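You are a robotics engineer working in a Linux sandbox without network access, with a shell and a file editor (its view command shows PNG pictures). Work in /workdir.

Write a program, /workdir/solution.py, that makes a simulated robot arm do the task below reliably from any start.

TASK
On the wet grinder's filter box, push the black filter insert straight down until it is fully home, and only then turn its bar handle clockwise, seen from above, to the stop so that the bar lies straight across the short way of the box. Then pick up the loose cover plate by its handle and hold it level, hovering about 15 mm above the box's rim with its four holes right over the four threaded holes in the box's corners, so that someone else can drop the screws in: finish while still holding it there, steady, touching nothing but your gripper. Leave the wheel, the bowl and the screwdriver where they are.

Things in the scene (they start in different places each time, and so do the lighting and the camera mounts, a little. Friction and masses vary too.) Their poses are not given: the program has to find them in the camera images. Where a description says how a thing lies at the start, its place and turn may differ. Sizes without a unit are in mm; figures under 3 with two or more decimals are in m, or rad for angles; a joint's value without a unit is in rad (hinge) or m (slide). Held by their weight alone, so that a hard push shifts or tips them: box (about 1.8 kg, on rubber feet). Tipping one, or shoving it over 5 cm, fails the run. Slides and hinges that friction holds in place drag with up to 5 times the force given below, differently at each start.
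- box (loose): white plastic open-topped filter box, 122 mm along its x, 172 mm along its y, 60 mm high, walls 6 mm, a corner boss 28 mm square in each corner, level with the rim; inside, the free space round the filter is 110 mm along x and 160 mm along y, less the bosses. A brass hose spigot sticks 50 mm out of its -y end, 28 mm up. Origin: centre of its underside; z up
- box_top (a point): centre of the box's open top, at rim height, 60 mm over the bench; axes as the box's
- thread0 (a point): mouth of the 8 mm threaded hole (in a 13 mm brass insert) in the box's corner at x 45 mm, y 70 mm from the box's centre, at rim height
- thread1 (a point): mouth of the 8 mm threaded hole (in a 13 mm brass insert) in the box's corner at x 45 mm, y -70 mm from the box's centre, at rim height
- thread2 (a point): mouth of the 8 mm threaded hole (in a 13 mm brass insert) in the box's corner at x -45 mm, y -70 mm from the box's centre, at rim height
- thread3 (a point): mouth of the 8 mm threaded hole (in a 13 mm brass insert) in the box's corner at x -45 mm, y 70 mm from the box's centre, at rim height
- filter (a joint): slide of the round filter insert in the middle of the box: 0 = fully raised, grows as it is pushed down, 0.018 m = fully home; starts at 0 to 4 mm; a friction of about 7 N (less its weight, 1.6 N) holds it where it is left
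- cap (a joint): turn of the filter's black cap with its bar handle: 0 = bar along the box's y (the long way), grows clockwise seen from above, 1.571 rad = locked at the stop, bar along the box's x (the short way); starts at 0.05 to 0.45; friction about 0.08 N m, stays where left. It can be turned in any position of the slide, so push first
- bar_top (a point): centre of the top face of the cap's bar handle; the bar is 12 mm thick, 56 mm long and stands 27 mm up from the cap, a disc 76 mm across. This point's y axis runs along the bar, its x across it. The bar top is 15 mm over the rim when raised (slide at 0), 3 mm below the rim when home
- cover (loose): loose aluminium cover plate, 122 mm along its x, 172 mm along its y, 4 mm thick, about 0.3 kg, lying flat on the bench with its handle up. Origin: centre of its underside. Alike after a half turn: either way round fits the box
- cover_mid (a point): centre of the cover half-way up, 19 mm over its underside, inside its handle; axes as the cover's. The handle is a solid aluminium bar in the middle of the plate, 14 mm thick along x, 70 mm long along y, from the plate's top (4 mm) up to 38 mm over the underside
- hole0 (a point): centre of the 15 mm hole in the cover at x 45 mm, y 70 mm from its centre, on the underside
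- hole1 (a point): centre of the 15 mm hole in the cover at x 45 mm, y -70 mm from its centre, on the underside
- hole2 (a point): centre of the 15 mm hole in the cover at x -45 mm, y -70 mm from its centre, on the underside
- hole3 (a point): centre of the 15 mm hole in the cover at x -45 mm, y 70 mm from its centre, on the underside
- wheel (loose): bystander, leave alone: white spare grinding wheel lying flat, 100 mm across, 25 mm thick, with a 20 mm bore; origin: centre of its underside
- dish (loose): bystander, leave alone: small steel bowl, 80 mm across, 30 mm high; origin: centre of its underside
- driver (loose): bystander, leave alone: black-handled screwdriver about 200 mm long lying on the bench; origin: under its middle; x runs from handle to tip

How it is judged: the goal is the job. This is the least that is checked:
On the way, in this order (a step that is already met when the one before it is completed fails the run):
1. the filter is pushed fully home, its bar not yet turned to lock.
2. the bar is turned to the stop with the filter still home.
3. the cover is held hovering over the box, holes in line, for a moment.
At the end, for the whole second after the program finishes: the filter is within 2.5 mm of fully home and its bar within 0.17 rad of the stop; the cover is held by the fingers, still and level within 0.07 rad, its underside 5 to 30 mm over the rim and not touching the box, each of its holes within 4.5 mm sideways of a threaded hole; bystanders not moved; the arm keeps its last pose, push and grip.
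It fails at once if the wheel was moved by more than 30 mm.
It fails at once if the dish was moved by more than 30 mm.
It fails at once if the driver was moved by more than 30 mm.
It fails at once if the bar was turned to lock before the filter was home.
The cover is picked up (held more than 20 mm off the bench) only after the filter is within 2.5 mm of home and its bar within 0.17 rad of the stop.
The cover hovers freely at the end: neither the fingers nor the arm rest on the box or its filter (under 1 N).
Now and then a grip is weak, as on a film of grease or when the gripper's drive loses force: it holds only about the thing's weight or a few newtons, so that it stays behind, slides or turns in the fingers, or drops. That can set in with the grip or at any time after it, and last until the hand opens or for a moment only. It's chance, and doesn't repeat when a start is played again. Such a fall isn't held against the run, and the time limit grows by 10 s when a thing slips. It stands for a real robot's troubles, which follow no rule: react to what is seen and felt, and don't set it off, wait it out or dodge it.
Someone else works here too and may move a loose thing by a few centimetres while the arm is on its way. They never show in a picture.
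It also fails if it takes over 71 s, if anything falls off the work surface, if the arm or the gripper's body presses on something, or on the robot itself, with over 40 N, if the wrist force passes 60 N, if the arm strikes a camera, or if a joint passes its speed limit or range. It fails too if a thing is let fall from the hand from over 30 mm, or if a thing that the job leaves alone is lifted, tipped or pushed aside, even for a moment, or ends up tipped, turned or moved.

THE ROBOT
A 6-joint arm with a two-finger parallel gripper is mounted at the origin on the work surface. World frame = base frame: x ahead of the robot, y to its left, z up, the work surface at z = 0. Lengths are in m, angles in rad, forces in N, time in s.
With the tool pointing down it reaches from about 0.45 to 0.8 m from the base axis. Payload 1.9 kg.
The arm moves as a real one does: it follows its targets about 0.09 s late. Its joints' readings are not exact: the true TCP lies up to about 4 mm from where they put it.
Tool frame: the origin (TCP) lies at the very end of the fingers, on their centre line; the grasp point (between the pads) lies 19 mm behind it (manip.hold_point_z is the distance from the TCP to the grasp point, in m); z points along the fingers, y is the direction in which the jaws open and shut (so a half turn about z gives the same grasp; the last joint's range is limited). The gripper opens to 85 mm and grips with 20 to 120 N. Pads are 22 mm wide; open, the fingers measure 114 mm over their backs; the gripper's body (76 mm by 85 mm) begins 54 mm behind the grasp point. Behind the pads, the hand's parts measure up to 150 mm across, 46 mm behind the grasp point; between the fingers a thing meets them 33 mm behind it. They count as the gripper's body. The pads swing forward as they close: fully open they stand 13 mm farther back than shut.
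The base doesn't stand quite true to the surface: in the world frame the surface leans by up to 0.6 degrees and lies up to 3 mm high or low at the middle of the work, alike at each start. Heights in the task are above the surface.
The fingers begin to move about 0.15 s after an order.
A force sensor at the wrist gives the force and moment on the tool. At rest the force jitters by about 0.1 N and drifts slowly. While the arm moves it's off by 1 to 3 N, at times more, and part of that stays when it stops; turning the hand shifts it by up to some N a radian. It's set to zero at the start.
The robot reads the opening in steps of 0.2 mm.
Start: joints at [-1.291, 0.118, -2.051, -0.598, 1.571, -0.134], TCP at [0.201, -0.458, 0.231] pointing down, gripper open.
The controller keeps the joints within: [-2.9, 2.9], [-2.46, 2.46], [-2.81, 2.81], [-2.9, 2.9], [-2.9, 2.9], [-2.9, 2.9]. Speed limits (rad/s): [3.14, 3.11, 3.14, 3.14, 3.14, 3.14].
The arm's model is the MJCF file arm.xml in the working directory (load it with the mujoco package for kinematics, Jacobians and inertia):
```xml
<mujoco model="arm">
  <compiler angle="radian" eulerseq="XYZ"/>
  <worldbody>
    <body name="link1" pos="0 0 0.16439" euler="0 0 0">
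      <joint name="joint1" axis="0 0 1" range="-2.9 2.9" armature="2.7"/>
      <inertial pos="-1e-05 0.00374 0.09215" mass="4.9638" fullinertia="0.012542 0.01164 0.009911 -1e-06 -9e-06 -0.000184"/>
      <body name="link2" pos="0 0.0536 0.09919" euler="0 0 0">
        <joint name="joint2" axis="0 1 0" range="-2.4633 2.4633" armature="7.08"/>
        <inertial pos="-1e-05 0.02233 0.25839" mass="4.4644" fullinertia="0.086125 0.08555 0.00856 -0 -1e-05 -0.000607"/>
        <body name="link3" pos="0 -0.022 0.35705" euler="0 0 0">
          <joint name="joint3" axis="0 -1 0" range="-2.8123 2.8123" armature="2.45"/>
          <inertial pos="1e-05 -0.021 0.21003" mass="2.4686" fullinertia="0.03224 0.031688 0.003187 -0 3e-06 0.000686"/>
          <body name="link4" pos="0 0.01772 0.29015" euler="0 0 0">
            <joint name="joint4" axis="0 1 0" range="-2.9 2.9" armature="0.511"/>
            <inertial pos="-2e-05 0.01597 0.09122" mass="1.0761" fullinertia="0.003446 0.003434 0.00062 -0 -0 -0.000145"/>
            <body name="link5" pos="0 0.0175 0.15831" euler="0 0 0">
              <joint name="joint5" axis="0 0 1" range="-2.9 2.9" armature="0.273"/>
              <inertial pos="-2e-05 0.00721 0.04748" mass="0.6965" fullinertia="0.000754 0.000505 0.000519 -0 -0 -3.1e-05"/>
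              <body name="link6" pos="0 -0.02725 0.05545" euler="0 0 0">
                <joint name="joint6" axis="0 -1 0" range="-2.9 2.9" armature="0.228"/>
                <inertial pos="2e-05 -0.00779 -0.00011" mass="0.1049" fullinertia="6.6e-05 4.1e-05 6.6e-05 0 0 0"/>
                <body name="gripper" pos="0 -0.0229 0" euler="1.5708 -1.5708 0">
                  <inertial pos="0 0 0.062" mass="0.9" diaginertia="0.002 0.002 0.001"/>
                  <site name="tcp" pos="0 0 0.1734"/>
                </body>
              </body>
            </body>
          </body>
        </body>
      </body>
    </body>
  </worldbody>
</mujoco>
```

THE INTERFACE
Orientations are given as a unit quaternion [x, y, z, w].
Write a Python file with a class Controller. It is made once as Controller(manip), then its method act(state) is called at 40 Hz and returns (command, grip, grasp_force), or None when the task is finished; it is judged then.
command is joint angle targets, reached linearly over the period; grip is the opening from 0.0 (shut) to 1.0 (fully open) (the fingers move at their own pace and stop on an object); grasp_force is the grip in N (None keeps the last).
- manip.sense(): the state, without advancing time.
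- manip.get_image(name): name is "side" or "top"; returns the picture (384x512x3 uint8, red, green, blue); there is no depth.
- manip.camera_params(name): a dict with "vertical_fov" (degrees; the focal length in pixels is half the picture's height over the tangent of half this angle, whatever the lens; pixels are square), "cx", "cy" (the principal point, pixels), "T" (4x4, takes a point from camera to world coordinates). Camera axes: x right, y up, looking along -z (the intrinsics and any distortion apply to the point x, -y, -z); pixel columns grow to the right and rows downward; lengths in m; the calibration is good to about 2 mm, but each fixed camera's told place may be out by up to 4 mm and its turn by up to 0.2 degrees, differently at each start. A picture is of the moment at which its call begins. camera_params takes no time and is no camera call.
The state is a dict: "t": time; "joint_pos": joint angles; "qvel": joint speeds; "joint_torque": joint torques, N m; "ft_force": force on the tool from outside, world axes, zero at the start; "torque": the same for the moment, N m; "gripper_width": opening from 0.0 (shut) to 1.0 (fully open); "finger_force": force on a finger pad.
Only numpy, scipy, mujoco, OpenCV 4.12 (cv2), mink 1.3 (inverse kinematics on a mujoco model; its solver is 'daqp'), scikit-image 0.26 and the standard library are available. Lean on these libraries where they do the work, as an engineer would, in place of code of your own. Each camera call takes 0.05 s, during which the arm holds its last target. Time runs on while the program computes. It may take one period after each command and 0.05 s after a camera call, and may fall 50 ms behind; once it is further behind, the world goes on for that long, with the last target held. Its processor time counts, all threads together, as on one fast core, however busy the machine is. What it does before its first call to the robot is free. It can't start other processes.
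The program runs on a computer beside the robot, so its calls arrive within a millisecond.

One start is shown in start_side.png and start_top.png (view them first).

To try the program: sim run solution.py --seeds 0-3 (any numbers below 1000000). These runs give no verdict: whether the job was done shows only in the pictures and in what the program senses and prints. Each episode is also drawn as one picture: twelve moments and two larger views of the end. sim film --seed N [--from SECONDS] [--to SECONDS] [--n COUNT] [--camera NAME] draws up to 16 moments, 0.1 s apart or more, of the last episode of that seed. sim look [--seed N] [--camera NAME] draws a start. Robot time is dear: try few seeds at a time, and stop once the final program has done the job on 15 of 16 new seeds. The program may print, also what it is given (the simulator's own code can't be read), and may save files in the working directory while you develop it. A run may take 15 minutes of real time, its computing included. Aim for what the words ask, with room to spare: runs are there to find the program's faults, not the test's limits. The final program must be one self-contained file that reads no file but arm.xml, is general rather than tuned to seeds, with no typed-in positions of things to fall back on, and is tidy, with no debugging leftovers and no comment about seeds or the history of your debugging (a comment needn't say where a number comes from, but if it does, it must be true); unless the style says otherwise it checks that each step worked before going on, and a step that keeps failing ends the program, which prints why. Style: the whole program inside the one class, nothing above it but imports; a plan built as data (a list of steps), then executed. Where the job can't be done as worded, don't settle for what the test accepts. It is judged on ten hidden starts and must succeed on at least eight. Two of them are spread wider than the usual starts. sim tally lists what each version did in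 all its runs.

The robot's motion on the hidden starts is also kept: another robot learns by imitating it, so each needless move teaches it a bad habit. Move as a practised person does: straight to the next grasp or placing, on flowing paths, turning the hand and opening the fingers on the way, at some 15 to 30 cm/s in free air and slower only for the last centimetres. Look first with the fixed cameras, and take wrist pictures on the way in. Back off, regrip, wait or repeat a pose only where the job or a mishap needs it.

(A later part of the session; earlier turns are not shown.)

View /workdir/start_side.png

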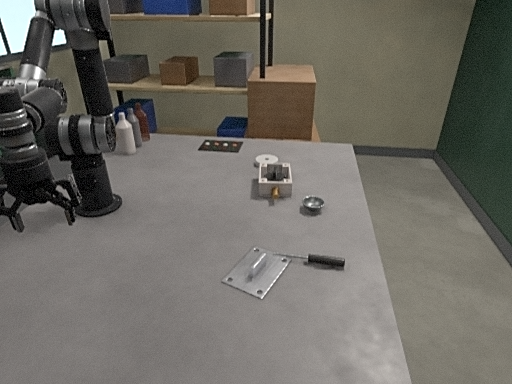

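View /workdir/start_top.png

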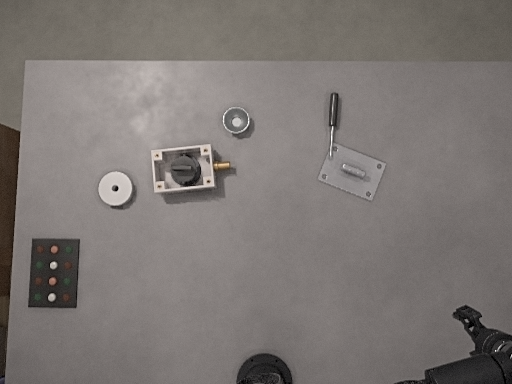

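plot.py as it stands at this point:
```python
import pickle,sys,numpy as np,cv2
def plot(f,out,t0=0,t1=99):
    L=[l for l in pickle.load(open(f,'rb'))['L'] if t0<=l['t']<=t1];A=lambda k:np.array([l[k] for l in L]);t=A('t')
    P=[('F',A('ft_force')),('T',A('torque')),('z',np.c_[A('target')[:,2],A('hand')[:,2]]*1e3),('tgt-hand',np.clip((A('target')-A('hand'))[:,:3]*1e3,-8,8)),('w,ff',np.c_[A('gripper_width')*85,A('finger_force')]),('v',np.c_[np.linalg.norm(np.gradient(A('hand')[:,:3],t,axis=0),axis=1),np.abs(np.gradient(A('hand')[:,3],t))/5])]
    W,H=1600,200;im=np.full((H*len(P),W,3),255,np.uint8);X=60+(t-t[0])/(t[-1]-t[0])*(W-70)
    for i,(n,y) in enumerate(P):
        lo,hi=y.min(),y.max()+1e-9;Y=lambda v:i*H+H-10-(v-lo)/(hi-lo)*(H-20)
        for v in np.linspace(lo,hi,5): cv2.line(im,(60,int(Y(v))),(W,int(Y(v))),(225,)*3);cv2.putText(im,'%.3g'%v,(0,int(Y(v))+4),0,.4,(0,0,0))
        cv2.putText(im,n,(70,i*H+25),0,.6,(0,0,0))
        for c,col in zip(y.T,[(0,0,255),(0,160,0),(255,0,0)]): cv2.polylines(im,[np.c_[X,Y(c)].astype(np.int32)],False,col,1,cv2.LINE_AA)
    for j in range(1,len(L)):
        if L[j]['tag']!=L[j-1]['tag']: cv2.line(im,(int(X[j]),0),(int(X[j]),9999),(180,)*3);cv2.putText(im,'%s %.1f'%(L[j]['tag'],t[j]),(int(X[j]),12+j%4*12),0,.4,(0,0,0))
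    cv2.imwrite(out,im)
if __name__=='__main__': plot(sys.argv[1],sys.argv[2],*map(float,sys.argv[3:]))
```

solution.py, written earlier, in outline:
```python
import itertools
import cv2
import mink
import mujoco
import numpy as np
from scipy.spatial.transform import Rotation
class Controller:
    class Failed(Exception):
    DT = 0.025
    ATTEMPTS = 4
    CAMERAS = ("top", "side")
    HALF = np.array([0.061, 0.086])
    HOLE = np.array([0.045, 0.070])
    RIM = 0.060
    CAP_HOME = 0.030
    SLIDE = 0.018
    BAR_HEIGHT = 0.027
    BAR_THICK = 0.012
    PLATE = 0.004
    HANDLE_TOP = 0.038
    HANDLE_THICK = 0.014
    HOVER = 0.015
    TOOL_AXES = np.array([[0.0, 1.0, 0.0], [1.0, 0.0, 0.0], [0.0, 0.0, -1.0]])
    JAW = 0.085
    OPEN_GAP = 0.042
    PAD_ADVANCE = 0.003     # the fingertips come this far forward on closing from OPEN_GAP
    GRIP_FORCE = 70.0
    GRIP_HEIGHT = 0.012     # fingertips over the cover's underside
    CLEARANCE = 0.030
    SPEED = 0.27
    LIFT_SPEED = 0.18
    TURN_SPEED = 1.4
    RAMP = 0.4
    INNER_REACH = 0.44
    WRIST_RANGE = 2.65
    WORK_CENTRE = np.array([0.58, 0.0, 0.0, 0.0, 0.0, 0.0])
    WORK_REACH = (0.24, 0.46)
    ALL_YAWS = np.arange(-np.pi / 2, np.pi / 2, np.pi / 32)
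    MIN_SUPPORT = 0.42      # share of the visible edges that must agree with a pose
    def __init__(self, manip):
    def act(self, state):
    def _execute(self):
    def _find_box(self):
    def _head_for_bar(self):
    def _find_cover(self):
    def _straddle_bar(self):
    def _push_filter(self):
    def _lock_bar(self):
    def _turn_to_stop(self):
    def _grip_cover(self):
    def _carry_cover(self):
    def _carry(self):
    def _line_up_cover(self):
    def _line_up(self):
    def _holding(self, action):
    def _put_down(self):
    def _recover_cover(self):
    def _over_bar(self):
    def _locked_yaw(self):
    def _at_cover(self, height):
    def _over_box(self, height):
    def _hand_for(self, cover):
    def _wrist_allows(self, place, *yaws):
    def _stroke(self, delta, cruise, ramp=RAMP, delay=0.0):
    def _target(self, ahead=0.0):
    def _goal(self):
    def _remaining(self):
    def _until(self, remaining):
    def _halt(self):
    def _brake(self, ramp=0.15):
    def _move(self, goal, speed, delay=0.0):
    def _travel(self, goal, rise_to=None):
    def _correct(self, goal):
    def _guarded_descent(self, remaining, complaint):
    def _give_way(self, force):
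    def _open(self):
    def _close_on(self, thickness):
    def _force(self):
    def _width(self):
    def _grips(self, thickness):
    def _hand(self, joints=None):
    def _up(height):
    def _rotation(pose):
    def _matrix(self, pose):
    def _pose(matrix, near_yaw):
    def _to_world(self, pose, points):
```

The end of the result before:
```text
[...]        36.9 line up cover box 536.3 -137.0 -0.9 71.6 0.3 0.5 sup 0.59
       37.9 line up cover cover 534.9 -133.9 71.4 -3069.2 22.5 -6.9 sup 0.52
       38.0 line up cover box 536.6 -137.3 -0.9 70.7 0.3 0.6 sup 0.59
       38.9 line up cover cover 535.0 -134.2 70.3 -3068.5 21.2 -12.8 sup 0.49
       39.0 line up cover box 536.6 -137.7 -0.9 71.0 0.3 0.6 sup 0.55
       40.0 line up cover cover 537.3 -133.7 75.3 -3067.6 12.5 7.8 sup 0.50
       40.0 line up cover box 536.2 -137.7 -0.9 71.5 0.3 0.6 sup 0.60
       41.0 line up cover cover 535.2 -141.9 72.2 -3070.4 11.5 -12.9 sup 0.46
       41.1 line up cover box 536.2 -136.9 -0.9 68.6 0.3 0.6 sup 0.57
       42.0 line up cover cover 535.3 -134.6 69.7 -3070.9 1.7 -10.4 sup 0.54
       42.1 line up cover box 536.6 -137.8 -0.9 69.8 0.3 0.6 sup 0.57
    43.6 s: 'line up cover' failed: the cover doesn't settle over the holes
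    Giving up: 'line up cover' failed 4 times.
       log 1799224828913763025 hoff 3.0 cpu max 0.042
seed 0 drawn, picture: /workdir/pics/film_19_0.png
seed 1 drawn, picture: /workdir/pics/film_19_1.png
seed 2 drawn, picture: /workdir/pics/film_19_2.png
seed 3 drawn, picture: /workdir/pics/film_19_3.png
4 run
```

```bash
cd /workdir; cat > u.py <<'E'
import pickle,glob,time,numpy as np,cv2,sys
from solution import Controller
np.set_printoptions(precision=1,suppress=True,linewidth=200)
def run(g):
    try:
        while True: next(g)
    except StopIteration as e: return e.value
def load(f,C=Controller):
    d=pickle.load(open(f,'rb'))
    class M:
        camera_params=staticmethod(lambda n:d['cams'][n]);sense=staticmethod(lambda:d['L'][0])
    c=C(M);c.pixel_shift=d['shift'];return d,c
def setv(c,V):
    c.views=[dict(v,image=np.log(v['image'].astype('f4')/3+20)) for v in V['views']];c.things={k:v.copy() for k,v in V['things'].items()};c.hold=V['hold']
def draw(c,v,items,centre,S=6,W=40):
    u=c._project(v['camera'],centre[None,:3])[0].astype(int)-W
    g=np.clip(np.exp(v['image'])-20,0,255).astype('u1')
    im=cv2.cvtColor(cv2.resize(cv2.getRectSubPix(g,(2*W+1,2*W+1),(float(u[0]+W),float(u[1]+W))),None,fx=S,fy=S,interpolation=cv2.INTER_CUBIC),cv2.COLOR_GRAY2BGR)
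    for (name,pose),col in zip(items.items(),[(0,0,255),(0,255,0)]):
        P=c._to_world(c._as_pictured(name,pose,v),c.edges[name][:,:3]);vis=c._visible(v,{**c.things,**items},P)
        for p in (c._project(v['camera'],P[vis])-u+.5)*S-.5: cv2.circle(im,tuple(np.round(p).astype(int)),1,col,-1)
    return im
def sheet(I,n,f='o.png'):
    I=I+[I[0]*0]*(-len(I)%n);cv2.imwrite(f,np.vstack([np.hstack(I[i:i+n]) for i in range(0,len(I),n)]))
E
cat > t3.py <<'E'
from u import *
I=[]
for f in sorted(glob.glob('data/r_*')):
    d,c=load(f);VV=[V for V in d['V'] if V['tag']=='line up cover']
    for V in VV[:2]:
        setv(c,V);h=c.views[-1]['hand'];e=c._pose(c._matrix(h)@c.hold,h[3])
        r=run(c._fit('cover',e,[0.005, 0.005, 0.003, 0.01, 0.02, 0.02]))
        I+=[draw(c,v,{'cover':r['pose'],'box':c.things['box']},e) for v in c.views]
    for V in VV:print(f[-10:],V['views'][-1]['hand']*1e3)
sheet(I,4)
E
python t3.py; python plot.py data/r_1799224828914903437.pkl pl.png 2.5 18
```

View /workdir/o.png

View /workdir/pl.png

```text
562035.pkl [ 535.6  137.6  105.7 -398.5    2.4    3.8]
562035.pkl [ 531.4  151.8   91.6 -362.6    2.     0.8]
562035.pkl [ 531.8  149.5   93.5 -359.8    1.9   -2. ]
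562035.pkl [ 532.6  151.9   93.  -361.7    1.7   -0.4]
562035.pkl [ 532.1  149.7   93.3 -363.6    1.6    0.1]
562035.pkl [ 533.   152.1   92.6 -359.6    1.6   -0.2]
562035.pkl [ 534.4  145.1  106.6 -369.3    6.2   -2.4]
562035.pkl [ 531.   149.3   92.2 -357.5    1.9   -0. ]
562035.pkl [ 530.9  146.5   93.4 -364.6    2.    -1. ]
562035.pkl [ 531.9  148.4   92.7 -360.5    2.    -0.7]
562035.pkl [ 531.5  146.8   93.1 -360.4    1.9   -0.4]
763025.pkl [  536.5  -127.4   107.2 -3028.5    -2.3    -6.1]
763025.pkl [  536.6  -137.3    86.8 -3067.      0.6     1.6]
763025.pkl [  537.2  -135.5    88.7 -3070.5     0.4     1. ]
763025.pkl [  538.8  -138.8    92.3 -3069.7     0.1     0.2]
763025.pkl [  540.6  -141.9    95.4 -3069.6     0.6     0.1]
763025.pkl [  541.3  -145.3    98.5 -3079.8     0.6     0.1]
763025.pkl [  537.7  -140.5   104.8 -3080.3     5.4     2.5]
763025.pkl [  536.6  -136.1    89.2 -3071.5     0.8     1.6]
763025.pkl [  538.6  -139.     92.5 -3069.4     0.3     0.6]
763025.pkl [  540.4  -141.8    96.4 -3071.3     0.2     0.1]
763025.pkl [  541.2  -145.2    98.8 -3077.9     0.3     0.4]
763025.pkl [  541.8  -148.1   101.3 -3084.      0.2     0.2]
763025.pkl [  537.4  -140.9   104.7 -3080.      4.8     4. ]
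763025.pkl [  536.7  -135.3    87.9 -3073.6     0.8     1.7]
763025.pkl [  537.9  -139.8   104.7 -3070.5     0.1     5.9]
763025.pkl [  536.6  -137.3    88.2 -3068.5     0.7     1.8]
763025.pkl [  538.3  -140.3    90.8 -3069.5     0.3     0.5]
763025.pkl [  539.9  -144.     94.9 -3071.6     0.2     0.1]
763025.pkl [  538.8  -148.2    93.9 -3074.3     0.4     0.8]
763025.pkl [  539.9  -143.5    95.7 -3077.      0.1     0. ]
903437.pkl [  518.1   -73.3   103.6 -2714.3     2.      4.6]
903437.pkl [  518.5   -86.8    88.6 -2753.5     2.5     2.5]
269785.pkl [  573.1   197.6   110.2 -3551.      3.9    -7. ]
269785.pkl [  574.4   207.8    91.8 -3585.2     1.3     1. ]
```

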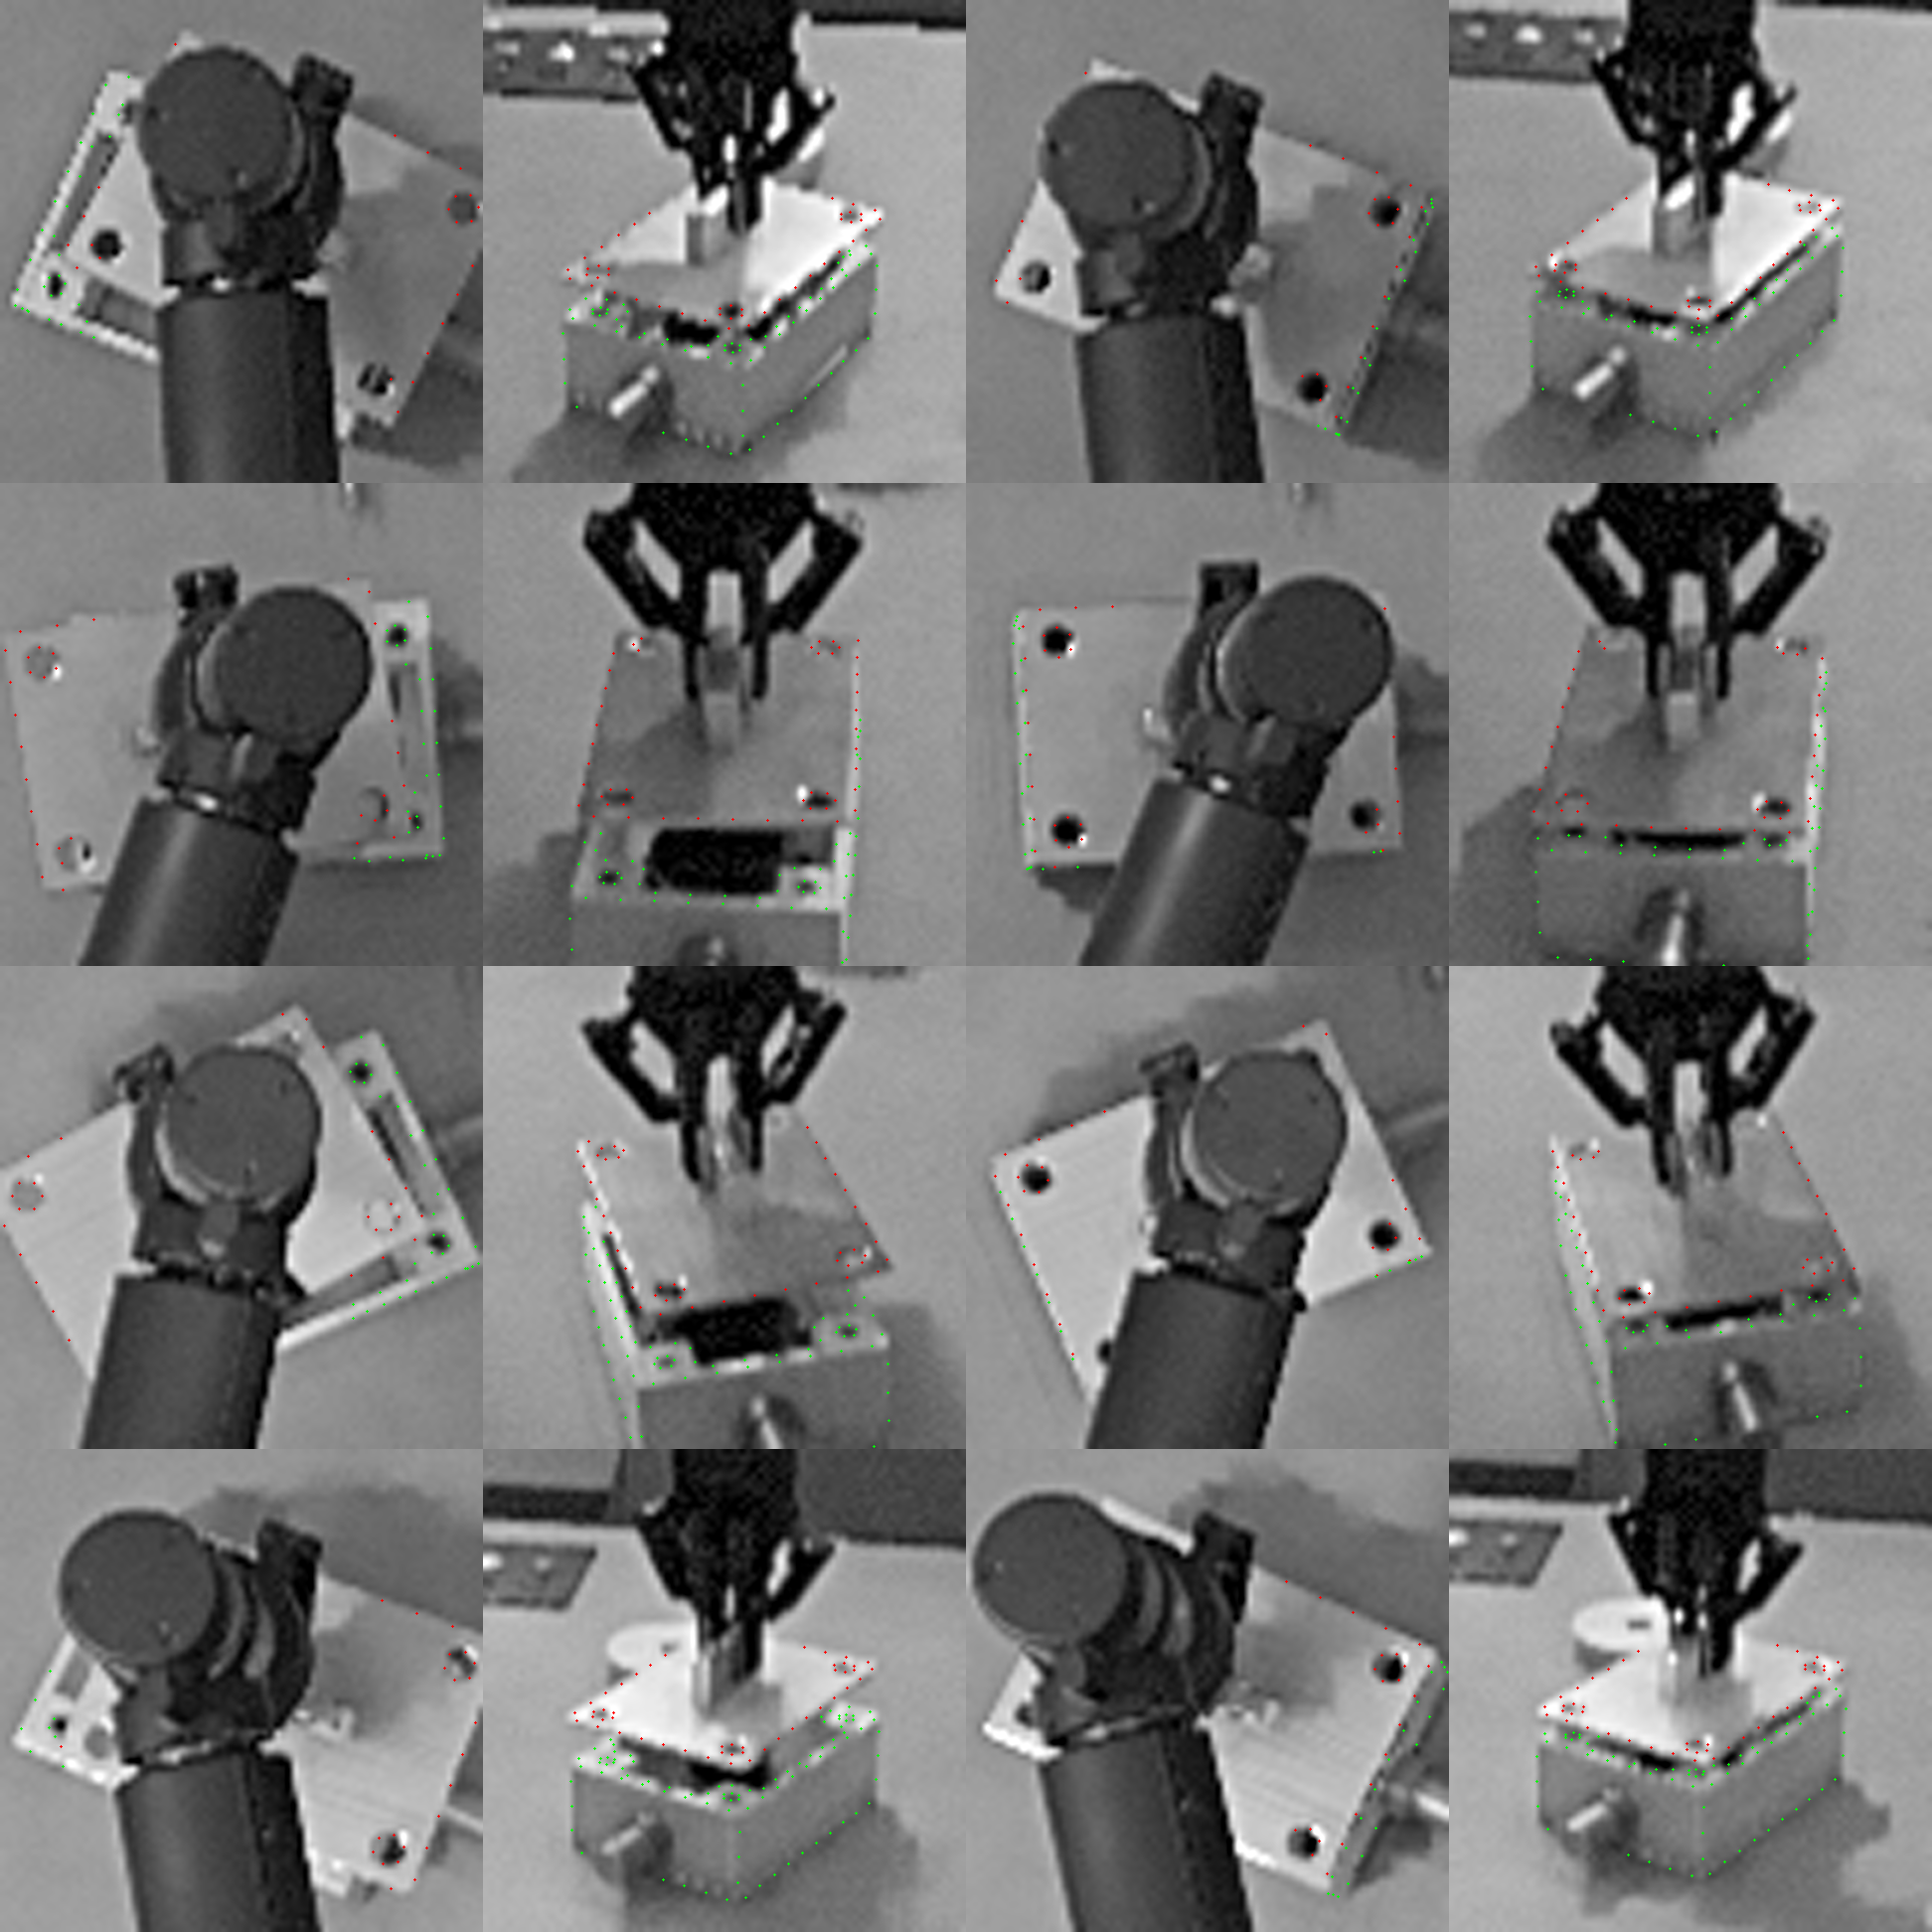

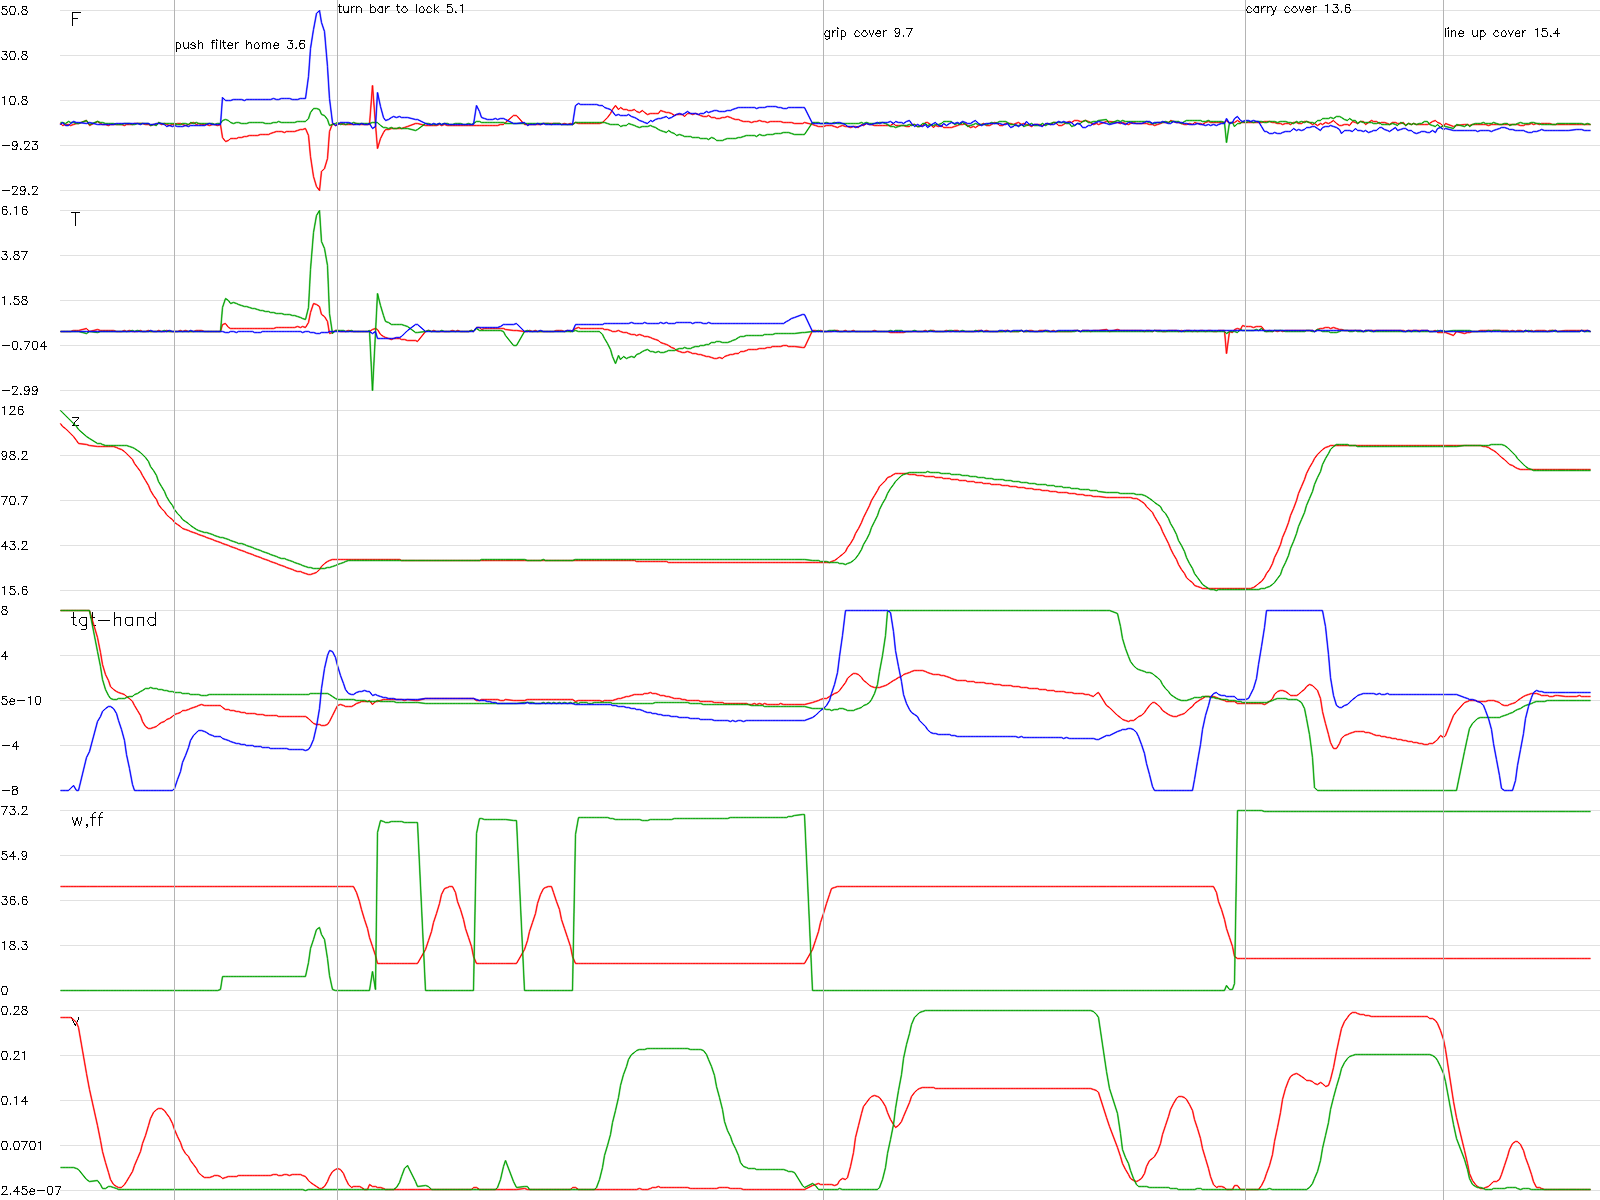

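```bash
cd /workdir; python - <<'E'
from u import *
d,c=load('data/r_1799224828913763025.pkl')
for l in d['L']:
    if 33.0<l['t']<35: print(round(l['t'],2),l['tag'],l['hand']*1e3,l['ft_force'],l['torque']*100,round(l['gripper_width']*85,1),round(l['finger_force'],1))
for l in d['L']:
    if 6.6<l['t']<7.9: print(round(l['t'],2),l['tag'],l['hand']*1e3,l['ft_force'],l['torque']*100,round(l['gripper_width']*85,1),round(l['finger_force'],1))
E
```

```text
33.02 line up cover [  536.8  -135.3    87.9 -3073.8     0.8     1.7] [-0.2 -0.2 -4. ] [ 1.8  0.5 -0.5] 12.7 71.0
33.05 line up cover [  536.7  -135.3    87.9 -3073.8     0.8     1.8] [-0.2 -0.4 -4. ] [ 1.2  0.9 -0.3] 12.7 71.0
33.08 line up cover [  536.7  -135.3    87.9 -3073.8     0.8     1.7] [-0.2 -0.2 -4.1] [ 1.6 -1.   0.2] 12.7 71.0
33.1 line up cover [  536.7  -135.3    87.9 -3073.8     0.8     1.7] [-0.1 -0.3 -4. ] [ 1.4 -0.3 -0.3] 12.7 71.0
33.12 line up cover [  536.7  -135.3    87.9 -3073.8     0.8     1.8] [-0.2 -0.2 -4.1] [ 1.  -0.4 -0.1] 12.7 71.0
33.15 line up cover [  536.7  -135.3    87.9 -3073.8     0.8     1.7] [-0.2 -0.4 -4.1] [ 1.  -0.5  0.1] 12.7 71.0
33.17 line up cover [  536.7  -135.3    87.9 -3073.8     0.8     1.7] [-0.1 -0.3 -4. ] [ 2.2  0.1 -0.4] 12.7 71.0
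33.2 line up cover [  536.7  -135.3    87.9 -3073.8     0.8     1.7] [-0.2 -0.2 -4.1] [ 1.2 -0.6 -0.3] 12.7 71.0
33.23 line up cover [  536.8  -135.3    87.9 -3073.8     0.8     1.7] [-0.1 -0.2 -4.1] [ 1.2 -0.3  0. ] 12.7 71.0
33.25 line up cover [  536.7  -135.3    88.  -3073.8     0.7     1.7] [-0.2 -0.2 -4.4] [1.3 1.  0.5] 12.7 71.0
33.27 line up cover [  536.8  -135.3    88.1 -3073.8     0.7     1.5] [-0.1 -0.2 -4. ] [ 1.5 -1.3 -1. ] 12.7 71.0
33.3 line up cover [  536.9  -135.4    88.3 -3073.8     0.7     1.4] [-0.1 -0.1 -4.1] [ 0.9  0.3 -0.5] 12.7 71.0
33.33 line up cover [  537.1  -135.4    88.5 -3073.4     0.8     1.6] [-0.  -0.6 -4. ] [ 0.7  1.  -0.2] 12.7 71.0
33.35 line up cover [  537.3  -135.5    88.9 -3072.5     0.8     1.8] [-0.2 -0.9 -4. ] [1.5 2.3 0. ] 12.7 71.0
33.38 line up cover [  537.5  -135.6    89.2 -3071.5     0.8     1.6] [-0.2 -0.7 -4.3] [ 1.6  1.5 -0.9] 12.7 71.0
33.4 line up cover [  537.9  -135.7    89.7 -3070.7     0.6     1.3] [ 0.8 -0.6 -4.6] [  2.5 -12.6  -1.3] 12.7 70.5
33.42 line up cover [  538.1  -135.8    90.1 -3070.2     0.4     0.9] [ 0.3 -0.8 -4.1] [ 1.9 -4.1 -0.1] 12.7 70.6
33.45 line up cover [  538.4  -135.9    90.4 -3070.      0.3     0.6] [ 0.1 -0.7 -4.1] [-1.1 -0.9  0.1] 13.0 52.8
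33.48 line up cover [  538.6  -136.     90.7 -3069.7     0.1     0.2] [ 0.1 -0.2 -2.9] [-0.  -0.8 -0.4] 13.4 33.7
33.5 line up cover [  538.8  -136.1    91.  -3069.5    -0.1    -0.3] [-0.2 -0.4 -2.4] [ 0.3 -0.5  1.1] 13.4 26.3
33.52 line up cover [  538.8  -136.2    91.  -3069.3    -0.     -0.1] [-0.4  0.1 -5.7] [ 4.6 11.3 -0.8] 12.3 74.8
33.55 line up cover [  538.8  -136.2    91.  -3069.3     0.1     0.1] [ 0.2 -0.3 -3.8] [ 2.4 -1.9 -0.2] 12.3 74.8
33.58 line up cover [  538.7  -136.4    91.  -3069.5     0.2     0.3] [-0.  -0.5 -4.2] [2.  1.8 0.1] 12.3 74.8
33.6 line up cover [  538.6  -136.5    91.  -3069.7     0.2     0.4] [-0.1 -0.1 -4.6] [3.3 0.9 0.3] 12.3 74.8
33.62 line up cover [  538.6  -136.7    91.  -3069.9     0.2     0.5] [ 0.1 -0.1 -4.5] [ 0.4 -0.1 -1. ] 12.3 74.8
33.65 line up cover [  538.5  -136.8    90.9 -3070.1     0.3     0.7] [-0.1  0.1 -4.4] [1.2 0.2 0.4] 12.3 74.8
33.67 line up cover [  538.4  -137.     90.9 -3070.4     0.3     0.8] [-0.   0.1 -4.6] [1.5 0.  0.3] 12.3 74.8
33.7 line up cover [  538.4  -137.1    90.9 -3070.6     0.4     0.9] [-0.1  0.2 -4.5] [ 1.   1.1 -1.2] 12.3 74.8
33.73 line up cover [  538.3  -137.3    90.9 -3070.8     0.4     0.9] [ 0.1  0.2 -4.5] [ 1.   0.8 -0.2] 12.3 74.8
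33.75 line up cover [  538.3  -137.4    90.9 -3071.      0.4     0.9] [-0.  -0.1 -4.5] [ 1.3  0.8 -0.1] 12.3 74.8
33.77 line up cover [  538.3  -137.5    90.9 -3071.2     0.4     0.8] [ 0.2 -0.  -4.4] [ 1.1  0.3 -0.4] 12.3 74.8
33.8 line up cover [  538.4  -137.7    91.  -3071.4     0.3     0.7] [ 0.2 -0.  -4.3] [ 1.2 -1.3 -0.1] 12.3 74.8
33.83 line up cover [  538.4  -137.8    91.  -3071.5     0.3     0.6] [ 0.2  0.1 -4.2] [ 0.3 -1.  -0.4] 12.3 74.8
33.85 line up cover [  538.4  -137.9    91.  -3071.6     0.2     0.6] [-0.1  0.3 -4.5] [ 1.9 -0.1  0.4] 12.3 74.8
33.88 line up cover [  538.3  -137.9    91.  -3071.8     0.3     0.6] [-0.2  0.1 -4.1] [2.  1.8 0. ] 12.3 74.8
33.9 line up cover [  538.3  -138.     90.9 -3071.9     0.3     0.6] [-0.5  0.2 -4.1] [ 4.2  5.5 -1.1] 12.3 74.8
33.92 line up cover [  538.5  -138.1    90.7 -3071.9    -0.     -0.1] [-0.1 -0.  -4.2] [ 2.9  3.8 -0.4] 12.3 74.8
33.95 line up cover [  538.9  -138.3    90.3 -3071.9    -0.5    -1.3] [-0.  -0.1 -4. ] [1.9 2.1 1.2] 12.3 74.8
33.98 line up cover [  539.3  -138.5    89.7 -3072.     -1.     -2.7] [-0.  -0.  -3.5] [ 1.8  0.2 -0.5] 12.3 74.8
34.0 line up cover [  539.7  -138.7    88.8 -3072.     -1.5    -3.9] [ 0.2 -0.3 -3.2] [ 1.  -0.6 -1.2] 12.3 74.8
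34.02 line up cover [  540.   -138.8    87.6 -3072.     -1.7    -4.5] [ 0.1 -0.5 -3.6] [ 1.5 -1.5  0.2] 12.3 74.8
34.05 line up cover [  540.3  -139.     86.3 -3072.1    -1.8    -4.8] [ 0.6 -0.4 -3.8] [ 0.6 -1.9  0.9] 12.3 74.8
34.08 line up cover [  540.4  -139.     84.8 -3072.1    -1.8    -4.7] [ 0.9 -0.4 -3.9] [ 1.3 -2.7 -0.1] 12.3 74.8
34.1 line up cover [  540.3  -139.     83.2 -3072.1    -1.6    -4.2] [ 0.8 -0.4 -4.2] [-0.2 -3.1  0.3] 12.3 74.8
34.12 line up cover [  540.1  -139.     81.6 -3072.2    -1.3    -3.3] [ 0.4 -0.7 -4. ] [ 0.8 -1.4  0.8] 12.3 74.8
34.15 line up cover [  539.8  -138.9    80.2 -3072.2    -0.8    -2.3] [ 0.1 -0.5 -4.6] [ 0.4 -0.5 -0. ] 12.3 74.8
34.17 line up cover [  539.5  -138.8    78.8 -3072.2    -0.4    -1.2] [ 0.4 -0.3 -4.7] [ 1.3 -0.   0.6] 12.3 74.8
34.2 line up cover [  539.2  -138.6    77.7 -3072.2    -0.1    -0.2] [ 0.5 -1.1 -3.5] [-4.8  1.8  0.4] 12.3 75.1
34.23 grip cover [  539.2  -138.7    77.4 -3072.2    -0.2    -0.8] [-2.1  0.4 10.3] [34.1 61.3 -1.6] 12.3 76.8
34.25 grip cover [  539.5  -138.8    77.4 -3072.3    -0.8    -2.1] [-0.6  0.4  3.1] [34.1 43.5  0.5] 12.3 76.0
34.27 grip cover [  539.6  -138.8    77.4 -3072.2    -0.9    -2.6] [-0.6  0.1  2.5] [29.1 41.6  0.6] 12.3 75.9
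34.3 grip cover [  539.6  -138.8    77.4 -3072.2    -0.9    -2.6] [ 0.1 -0.2  3.7] [24.8 27.6  0.4] 12.3 76.1
34.33 grip cover [  539.6  -138.8    77.4 -3072.2    -1.     -2.6] [ 0.4 -0.2  3.4] [22.5 24.4  0.8] 12.3 76.1
34.35 grip cover [  539.6  -138.8    77.4 -3072.3    -1.     -2.6] [ 1.  -0.4  3.4] [18.1 13.6  0.3] 12.3 76.0
34.38 grip cover [  539.6  -138.8    77.4 -3072.2    -1.     -2.7] [ 1.5 -0.7  3.4] [14.   0.9  0.2] 12.3 76.0
34.4 grip cover [  539.4  -138.7    77.3 -3072.2    -0.8    -2.3] [-0.1 -0.3 -1. ] [-0.1  0.9  0.6] 14.9 0.0
34.42 grip cover [  539.3  -138.7    77.2 -3072.2    -0.7    -2. ] [-0.  -0.1  0.2] [ 0.4 -0.8 -0.2] 18.2 0.0
34.45 grip cover [  539.1  -138.6    77.  -3072.2    -0.6    -1.5] [ 0.1 -0.2 -0.4] [ 1.   0.1 -0. ] 22.0 0.0
34.48 grip cover [  538.9  -138.5    76.9 -3072.2    -0.4    -1.2] [ 0.   0.3 -0.5] [2.1 0.4 0. ] 25.7 0.0
34.5 grip cover [  538.8  -138.5    76.8 -3072.2    -0.3    -0.9] [ 0.1 -0.1 -0.6] [ 0.7 -0.4  0.9] 29.4 0.0
34.52 grip cover [  538.7  -138.5    76.7 -3072.2    -0.3    -0.8] [ 0.4  0.1 -0.5] [ 1.2 -0.5  0.1] 33.1 0.0
34.55 grip cover [  538.7  -138.5    76.7 -3072.2    -0.2    -0.7] [ 0.4 -0.2 -0.4] [ 0.6 -1.1  1. ] 36.9 0.0
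34.62 grip cover [  538.6  -138.4    76.6 -3072.2    -0.2    -0.6] [ 0.3 -0.2 -0.7] [ 1.1 -0.7 -0.4] 41.9 0.0
34.65 grip cover [  538.6  -138.4    76.7 -3072.3    -0.2    -0.6] [ 0.3 -0.  -0.7] [-0.3 -1.   0.8] 42.1 0.0
34.73 grip cover [  538.6  -138.4    76.6 -3072.2    -0.2    -0.5] [ 0.3 -0.2 -0.7] [ 1.2 -0.5  0.5] 42.1 0.0
34.75 grip cover [  538.6  -138.4    76.6 -3072.2    -0.2    -0.5] [ 0.4 -0.2 -0.5] [ 1.1 -1.3  0.7] 42.1 0.0
34.77 grip cover [  538.6  -138.4    76.6 -3072.2    -0.2    -0.5] [ 0.4 -0.2 -0.7] [ 0.1 -1.  -0.2] 42.1 0.0
34.8 grip cover [  538.6  -138.4    76.6 -3072.3    -0.2    -0.5] [ 0.3 -0.1 -0.5] [ 0.3 -0.8 -0.5] 42.1 0.0
34.83 grip cover [  538.6  -138.4    76.5 -3072.2    -0.1    -0.4] [ 0.4  0.  -0.5] [0.2 0.3 0.5] 42.1 0.0
34.85 grip cover [  538.5  -138.4    76.5 -3072.2    -0.1    -0.2] [ 0.3 -0.2 -0.6] [ 0.3 -1.4 -0.5] 42.1 0.0
34.88 grip cover [  538.5  -138.4    76.4 -3072.2    -0.     -0.1] [ 0.2 -0.2 -0.6] [-0.7 -0.2 -1. ] 42.1 0.0
34.9 grip cover [  538.5  -138.4    76.3 -3072.2     0.      0. ] [ 0.4 -0.2 -0.5] [-0.5 -0.2  1. ] 42.1 0.0
34.92 grip cover [  538.4  -138.4    76.3 -3072.2     0.1     0.2] [ 0.3 -0.2 -0.6] [ 1.4 -0.9  0.8] 42.1 0.0
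34.95 grip cover [  538.4  -138.4    76.2 -3072.2     0.1     0.2] [ 0.4 -0.2 -0.6] [ 0.8 -0.6  0.8] 42.1 0.0
34.98 grip cover [  538.4  -138.4    76.2 -3072.2     0.1     0.2] [ 0.3 -0.3 -0.5] [ 0.7 -0.6 -0.4] 42.1 0.0
6.62 turn bar to lock [  537.3  -137.6    33.8 -1073.7     0.1     0. ] [-2.   2.3  4.1] [51.1 51.6 26.3] 10.6 68.7
6.65 turn bar to lock [  537.3  -137.6    33.7 -1101.2     0.1    -0.1] [-2.6  2.4  4.6] [57.1 63.2 25. ] 10.6 68.9
6.67 turn bar to lock [  537.3  -137.6    33.7 -1128.7     0.     -0.2] [-3.1  2.4  5.3] [62.2 69.9 27.3] 10.6 69.0
6.7 turn bar to lock [  537.3  -137.6    33.7 -1156.2     0.     -0.2] [-3.3  2.7  5.1] [66.  75.5 25.3] 10.6 69.0
6.72 turn bar to lock [  537.3  -137.6    33.7 -1183.7     0.     -0.2] [-3.1  2.6  5.1] [68.2 77.9 27. ] 10.6 69.0
6.75 turn bar to lock [  537.3  -137.6    33.7 -1211.3     0.     -0.2] [-2.8  2.8  5.7] [70.9 79.6 26.1] 10.6 69.0
6.78 turn bar to lock [  537.3  -137.6    33.7 -1238.6     0.     -0.3] [-3.2  2.7  5.4] [71.1 79.7 25.9] 10.6 69.0
6.8 turn bar to lock [  537.4  -137.6    33.8 -1265.5    -0.     -0.4] [-3.5  2.4  4.7] [74.4 81.5 26.8] 10.6 68.9
6.83 turn bar to lock [  537.4  -137.6    33.7 -1291.5     0.     -0.4] [-3.3  2.   4.9] [69.8 69.1 24.7] 10.6 69.0
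6.85 turn bar to lock [  537.3  -137.6    33.7 -1316.4    -0.     -0.4] [-2.8  2.1  4.4] [67.6 58.4 25.9] 10.6 68.9
6.88 turn bar to lock [  537.3  -137.6    33.7 -1339.6    -0.1    -0.5] [-2.2  2.   4.3] [66.8 50.6 25.6] 10.6 68.9
6.9 turn bar to lock [  537.3  -137.6    33.7 -1360.8    -0.1    -0.5] [-1.9  2.1  4.2] [65.8 48.1 25.4] 10.6 68.9
6.92 turn bar to lock [  537.3  -137.6    33.8 -1379.8    -0.1    -0.6] [-1.9  2.   4.5] [66.8 47.  24.2] 10.6 68.9
6.95 turn bar to lock [  537.3  -137.6    33.7 -1396.5    -0.1    -0.7] [-2.1  2.1  4.4] [67.8 46.5 24.5] 10.6 68.9
6.97 turn bar to lock [  537.3  -137.6    33.7 -1410.8    -0.1    -0.7] [-1.8  2.2  5. ] [68.3 47.8 23.6] 10.6 68.9
7.0 turn bar to lock [  537.3  -137.6    33.7 -1422.9    -0.2    -0.8] [-1.9  2.   5.3] [69.7 48.7 22.8] 10.6 68.9
7.03 turn bar to lock [  537.3  -137.6    33.7 -1433.6    -0.2    -0.8] [-1.7  1.6  5. ] [69.8 48.5 22.6] 10.6 68.9
7.05 turn bar to lock [  537.3  -137.6    33.7 -1443.3    -0.2    -0.8] [-1.7  2.1  5.2] [70.1 49.7 23.9] 10.6 68.9
7.08 turn bar to lock [  537.3  -137.6    33.7 -1452.     -0.2    -0.9] [-2.1  1.8  5.5] [70.3 49.  23.3] 10.6 68.9
7.1 turn bar to lock [  537.3  -137.6    33.7 -1459.3    -0.2    -0.9] [-1.8  2.1  5.1] [70.8 49.1 23.1] 10.6 68.9
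7.12 turn bar to lock [  537.3  -137.6    33.7 -1465.2    -0.2    -0.9] [-1.8  2.   4.6] [71.  47.7 23.8] 10.6 68.9
7.15 turn bar to lock [  537.3  -137.6    33.7 -1470.2    -0.2    -1. ] [-1.6  2.3  4.7] [71.4 47.2 23.4] 10.6 68.9
7.17 turn bar to lock [  537.3  -137.6    33.7 -1474.6    -0.2    -1. ] [-2.1  2.1  5.1] [71.6 48.2 23.1] 10.6 68.9
7.2 turn bar to lock [  537.4  -137.6    33.8 -1478.9    -0.2    -1. ] [-1.7  2.2  5.3] [71.7 48.2 23. ] 10.6 69.0
7.22 turn bar to lock [  537.3  -137.6    33.7 -1483.2    -0.2    -1. ] [-1.4  2.4  5.2] [72.9 47.5 21.3] 10.6 69.0
7.25 turn bar to lock [  537.3  -137.6    33.7 -1487.4    -0.2    -1.1] [-1.7  2.1  5.5] [72.4 48.2 23. ] 10.6 69.0
7.28 turn bar to lock [  537.3  -137.6    33.7 -1491.6    -0.3    -1.1] [-2.1  2.2  5.4] [71.9 48.1 22.9] 10.6 69.0
7.3 turn bar to lock [  537.4  -137.6    33.7 -1495.6    -0.3    -1.2] [-2.1  2.2  5.2] [74.5 48.8 23.9] 10.6 69.0
7.33 turn bar to lock [  537.3  -137.6    33.7 -1499.6    -0.3    -1.1] [-2.1  2.1  5.5] [73.6 46.9 22.8] 10.6 69.0
7.35 turn bar to lock [  537.4  -137.6    33.7 -1503.6    -0.3    -1.2] [-2.2  2.2  5.5] [72.3 48.  22.9] 10.6 69.0
7.38 turn bar to lock [  537.3  -137.6    33.7 -1507.7    -0.3    -1.2] [-2.2  2.1  5.7] [72.7 47.1 23.5] 10.6 69.0
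7.4 turn bar to lock [  537.3  -137.6    33.7 -1511.7    -0.3    -1.2] [-2.1  2.2  5.3] [71.  45.2 29.6] 10.6 69.1
7.42 turn bar to lock [  537.4  -137.6    33.7 -1515.5    -0.3    -1.3] [-1.9  2.3  5.2] [68.7 42.6 38.1] 10.6 69.2
7.45 turn bar to lock [  537.4  -137.6    33.7 -1519.2    -0.4    -1.3] [-2.1  2.1  5.3] [66.8 42.2 45.7] 10.6 69.3
7.47 turn bar to lock [  537.3  -137.6    33.7 -1522.9    -0.4    -1.3] [-1.5  1.9  5.1] [64.3 39.7 53.4] 10.6 69.4
7.55 turn bar to lock [  537.4  -137.6    33.8 -1530.3    -0.4    -1.4] [-1.5  1.6  5. ] [60.8 37.4 67.9] 10.6 69.8
7.58 turn bar to lock [  537.4  -137.6    33.7 -1530.7    -0.4    -1.4] [-1.5  1.6  5.1] [59.7 38.6 67.9] 10.6 69.8
7.65 turn bar to lock [  537.2  -137.6    33.5 -1533.2    -0.3    -0.9] [-0.  -0.  -0.1] [ 1.9 -1.  -0.3] 16.6 0.0
7.67 turn bar to lock [  537.1  -137.6    33.2 -1534.6    -0.2    -0.4] [-0.2 -0.5 -0. ] [-1.6  1.  -0.2] 20.1 0.0
7.7 turn bar to lock [  537.   -137.5    33.  -1534.8    -0.     -0.2] [-0.2  0.1 -0.4] [ 3.1  1.8 -0.4] 23.8 0.0
7.72 turn bar to lock [  536.9  -137.5    32.8 -1534.9    -0.     -0.1] [-0.3 -0.6 -0.3] [-0.9  1.3 -0.3] 27.5 0.0
7.75 grip cover [  536.9  -137.4    32.6 -1534.8     0.      0. ] [-0.3  0.1 -0.5] [1.8 0.9 0.9] 31.3 0.0
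7.78 grip cover [  536.9  -137.5    32.4 -1534.9     0.      0. ] [-0.5 -0.4 -0.7] [-0.1  2.  -0.2] 35.0 0.0
7.8 grip cover [  536.8  -137.4    32.2 -1534.8     0.1     0.2] [-0.4 -0.3 -0.5] [-0.4  1.2 -0.7] 38.7 0.0
7.83 grip cover [  536.8  -137.4    32.1 -1534.9     0.1     0.3] [-0.3 -0.3 -0.5] [0.  0.8 0.1] 41.3 0.0
7.85 grip cover [  536.7  -137.4    31.9 -1534.8     0.2     0.5] [-0.3 -0.3 -0.5] [ 0.4 -0.1 -1.2] 41.9 0.0
7.88 grip cover [  536.7  -137.4    31.9 -1534.8     0.2     0.5] [-0.3 -0.2 -0.6] [0.9 0.6 0.2] 42.1 0.0
```

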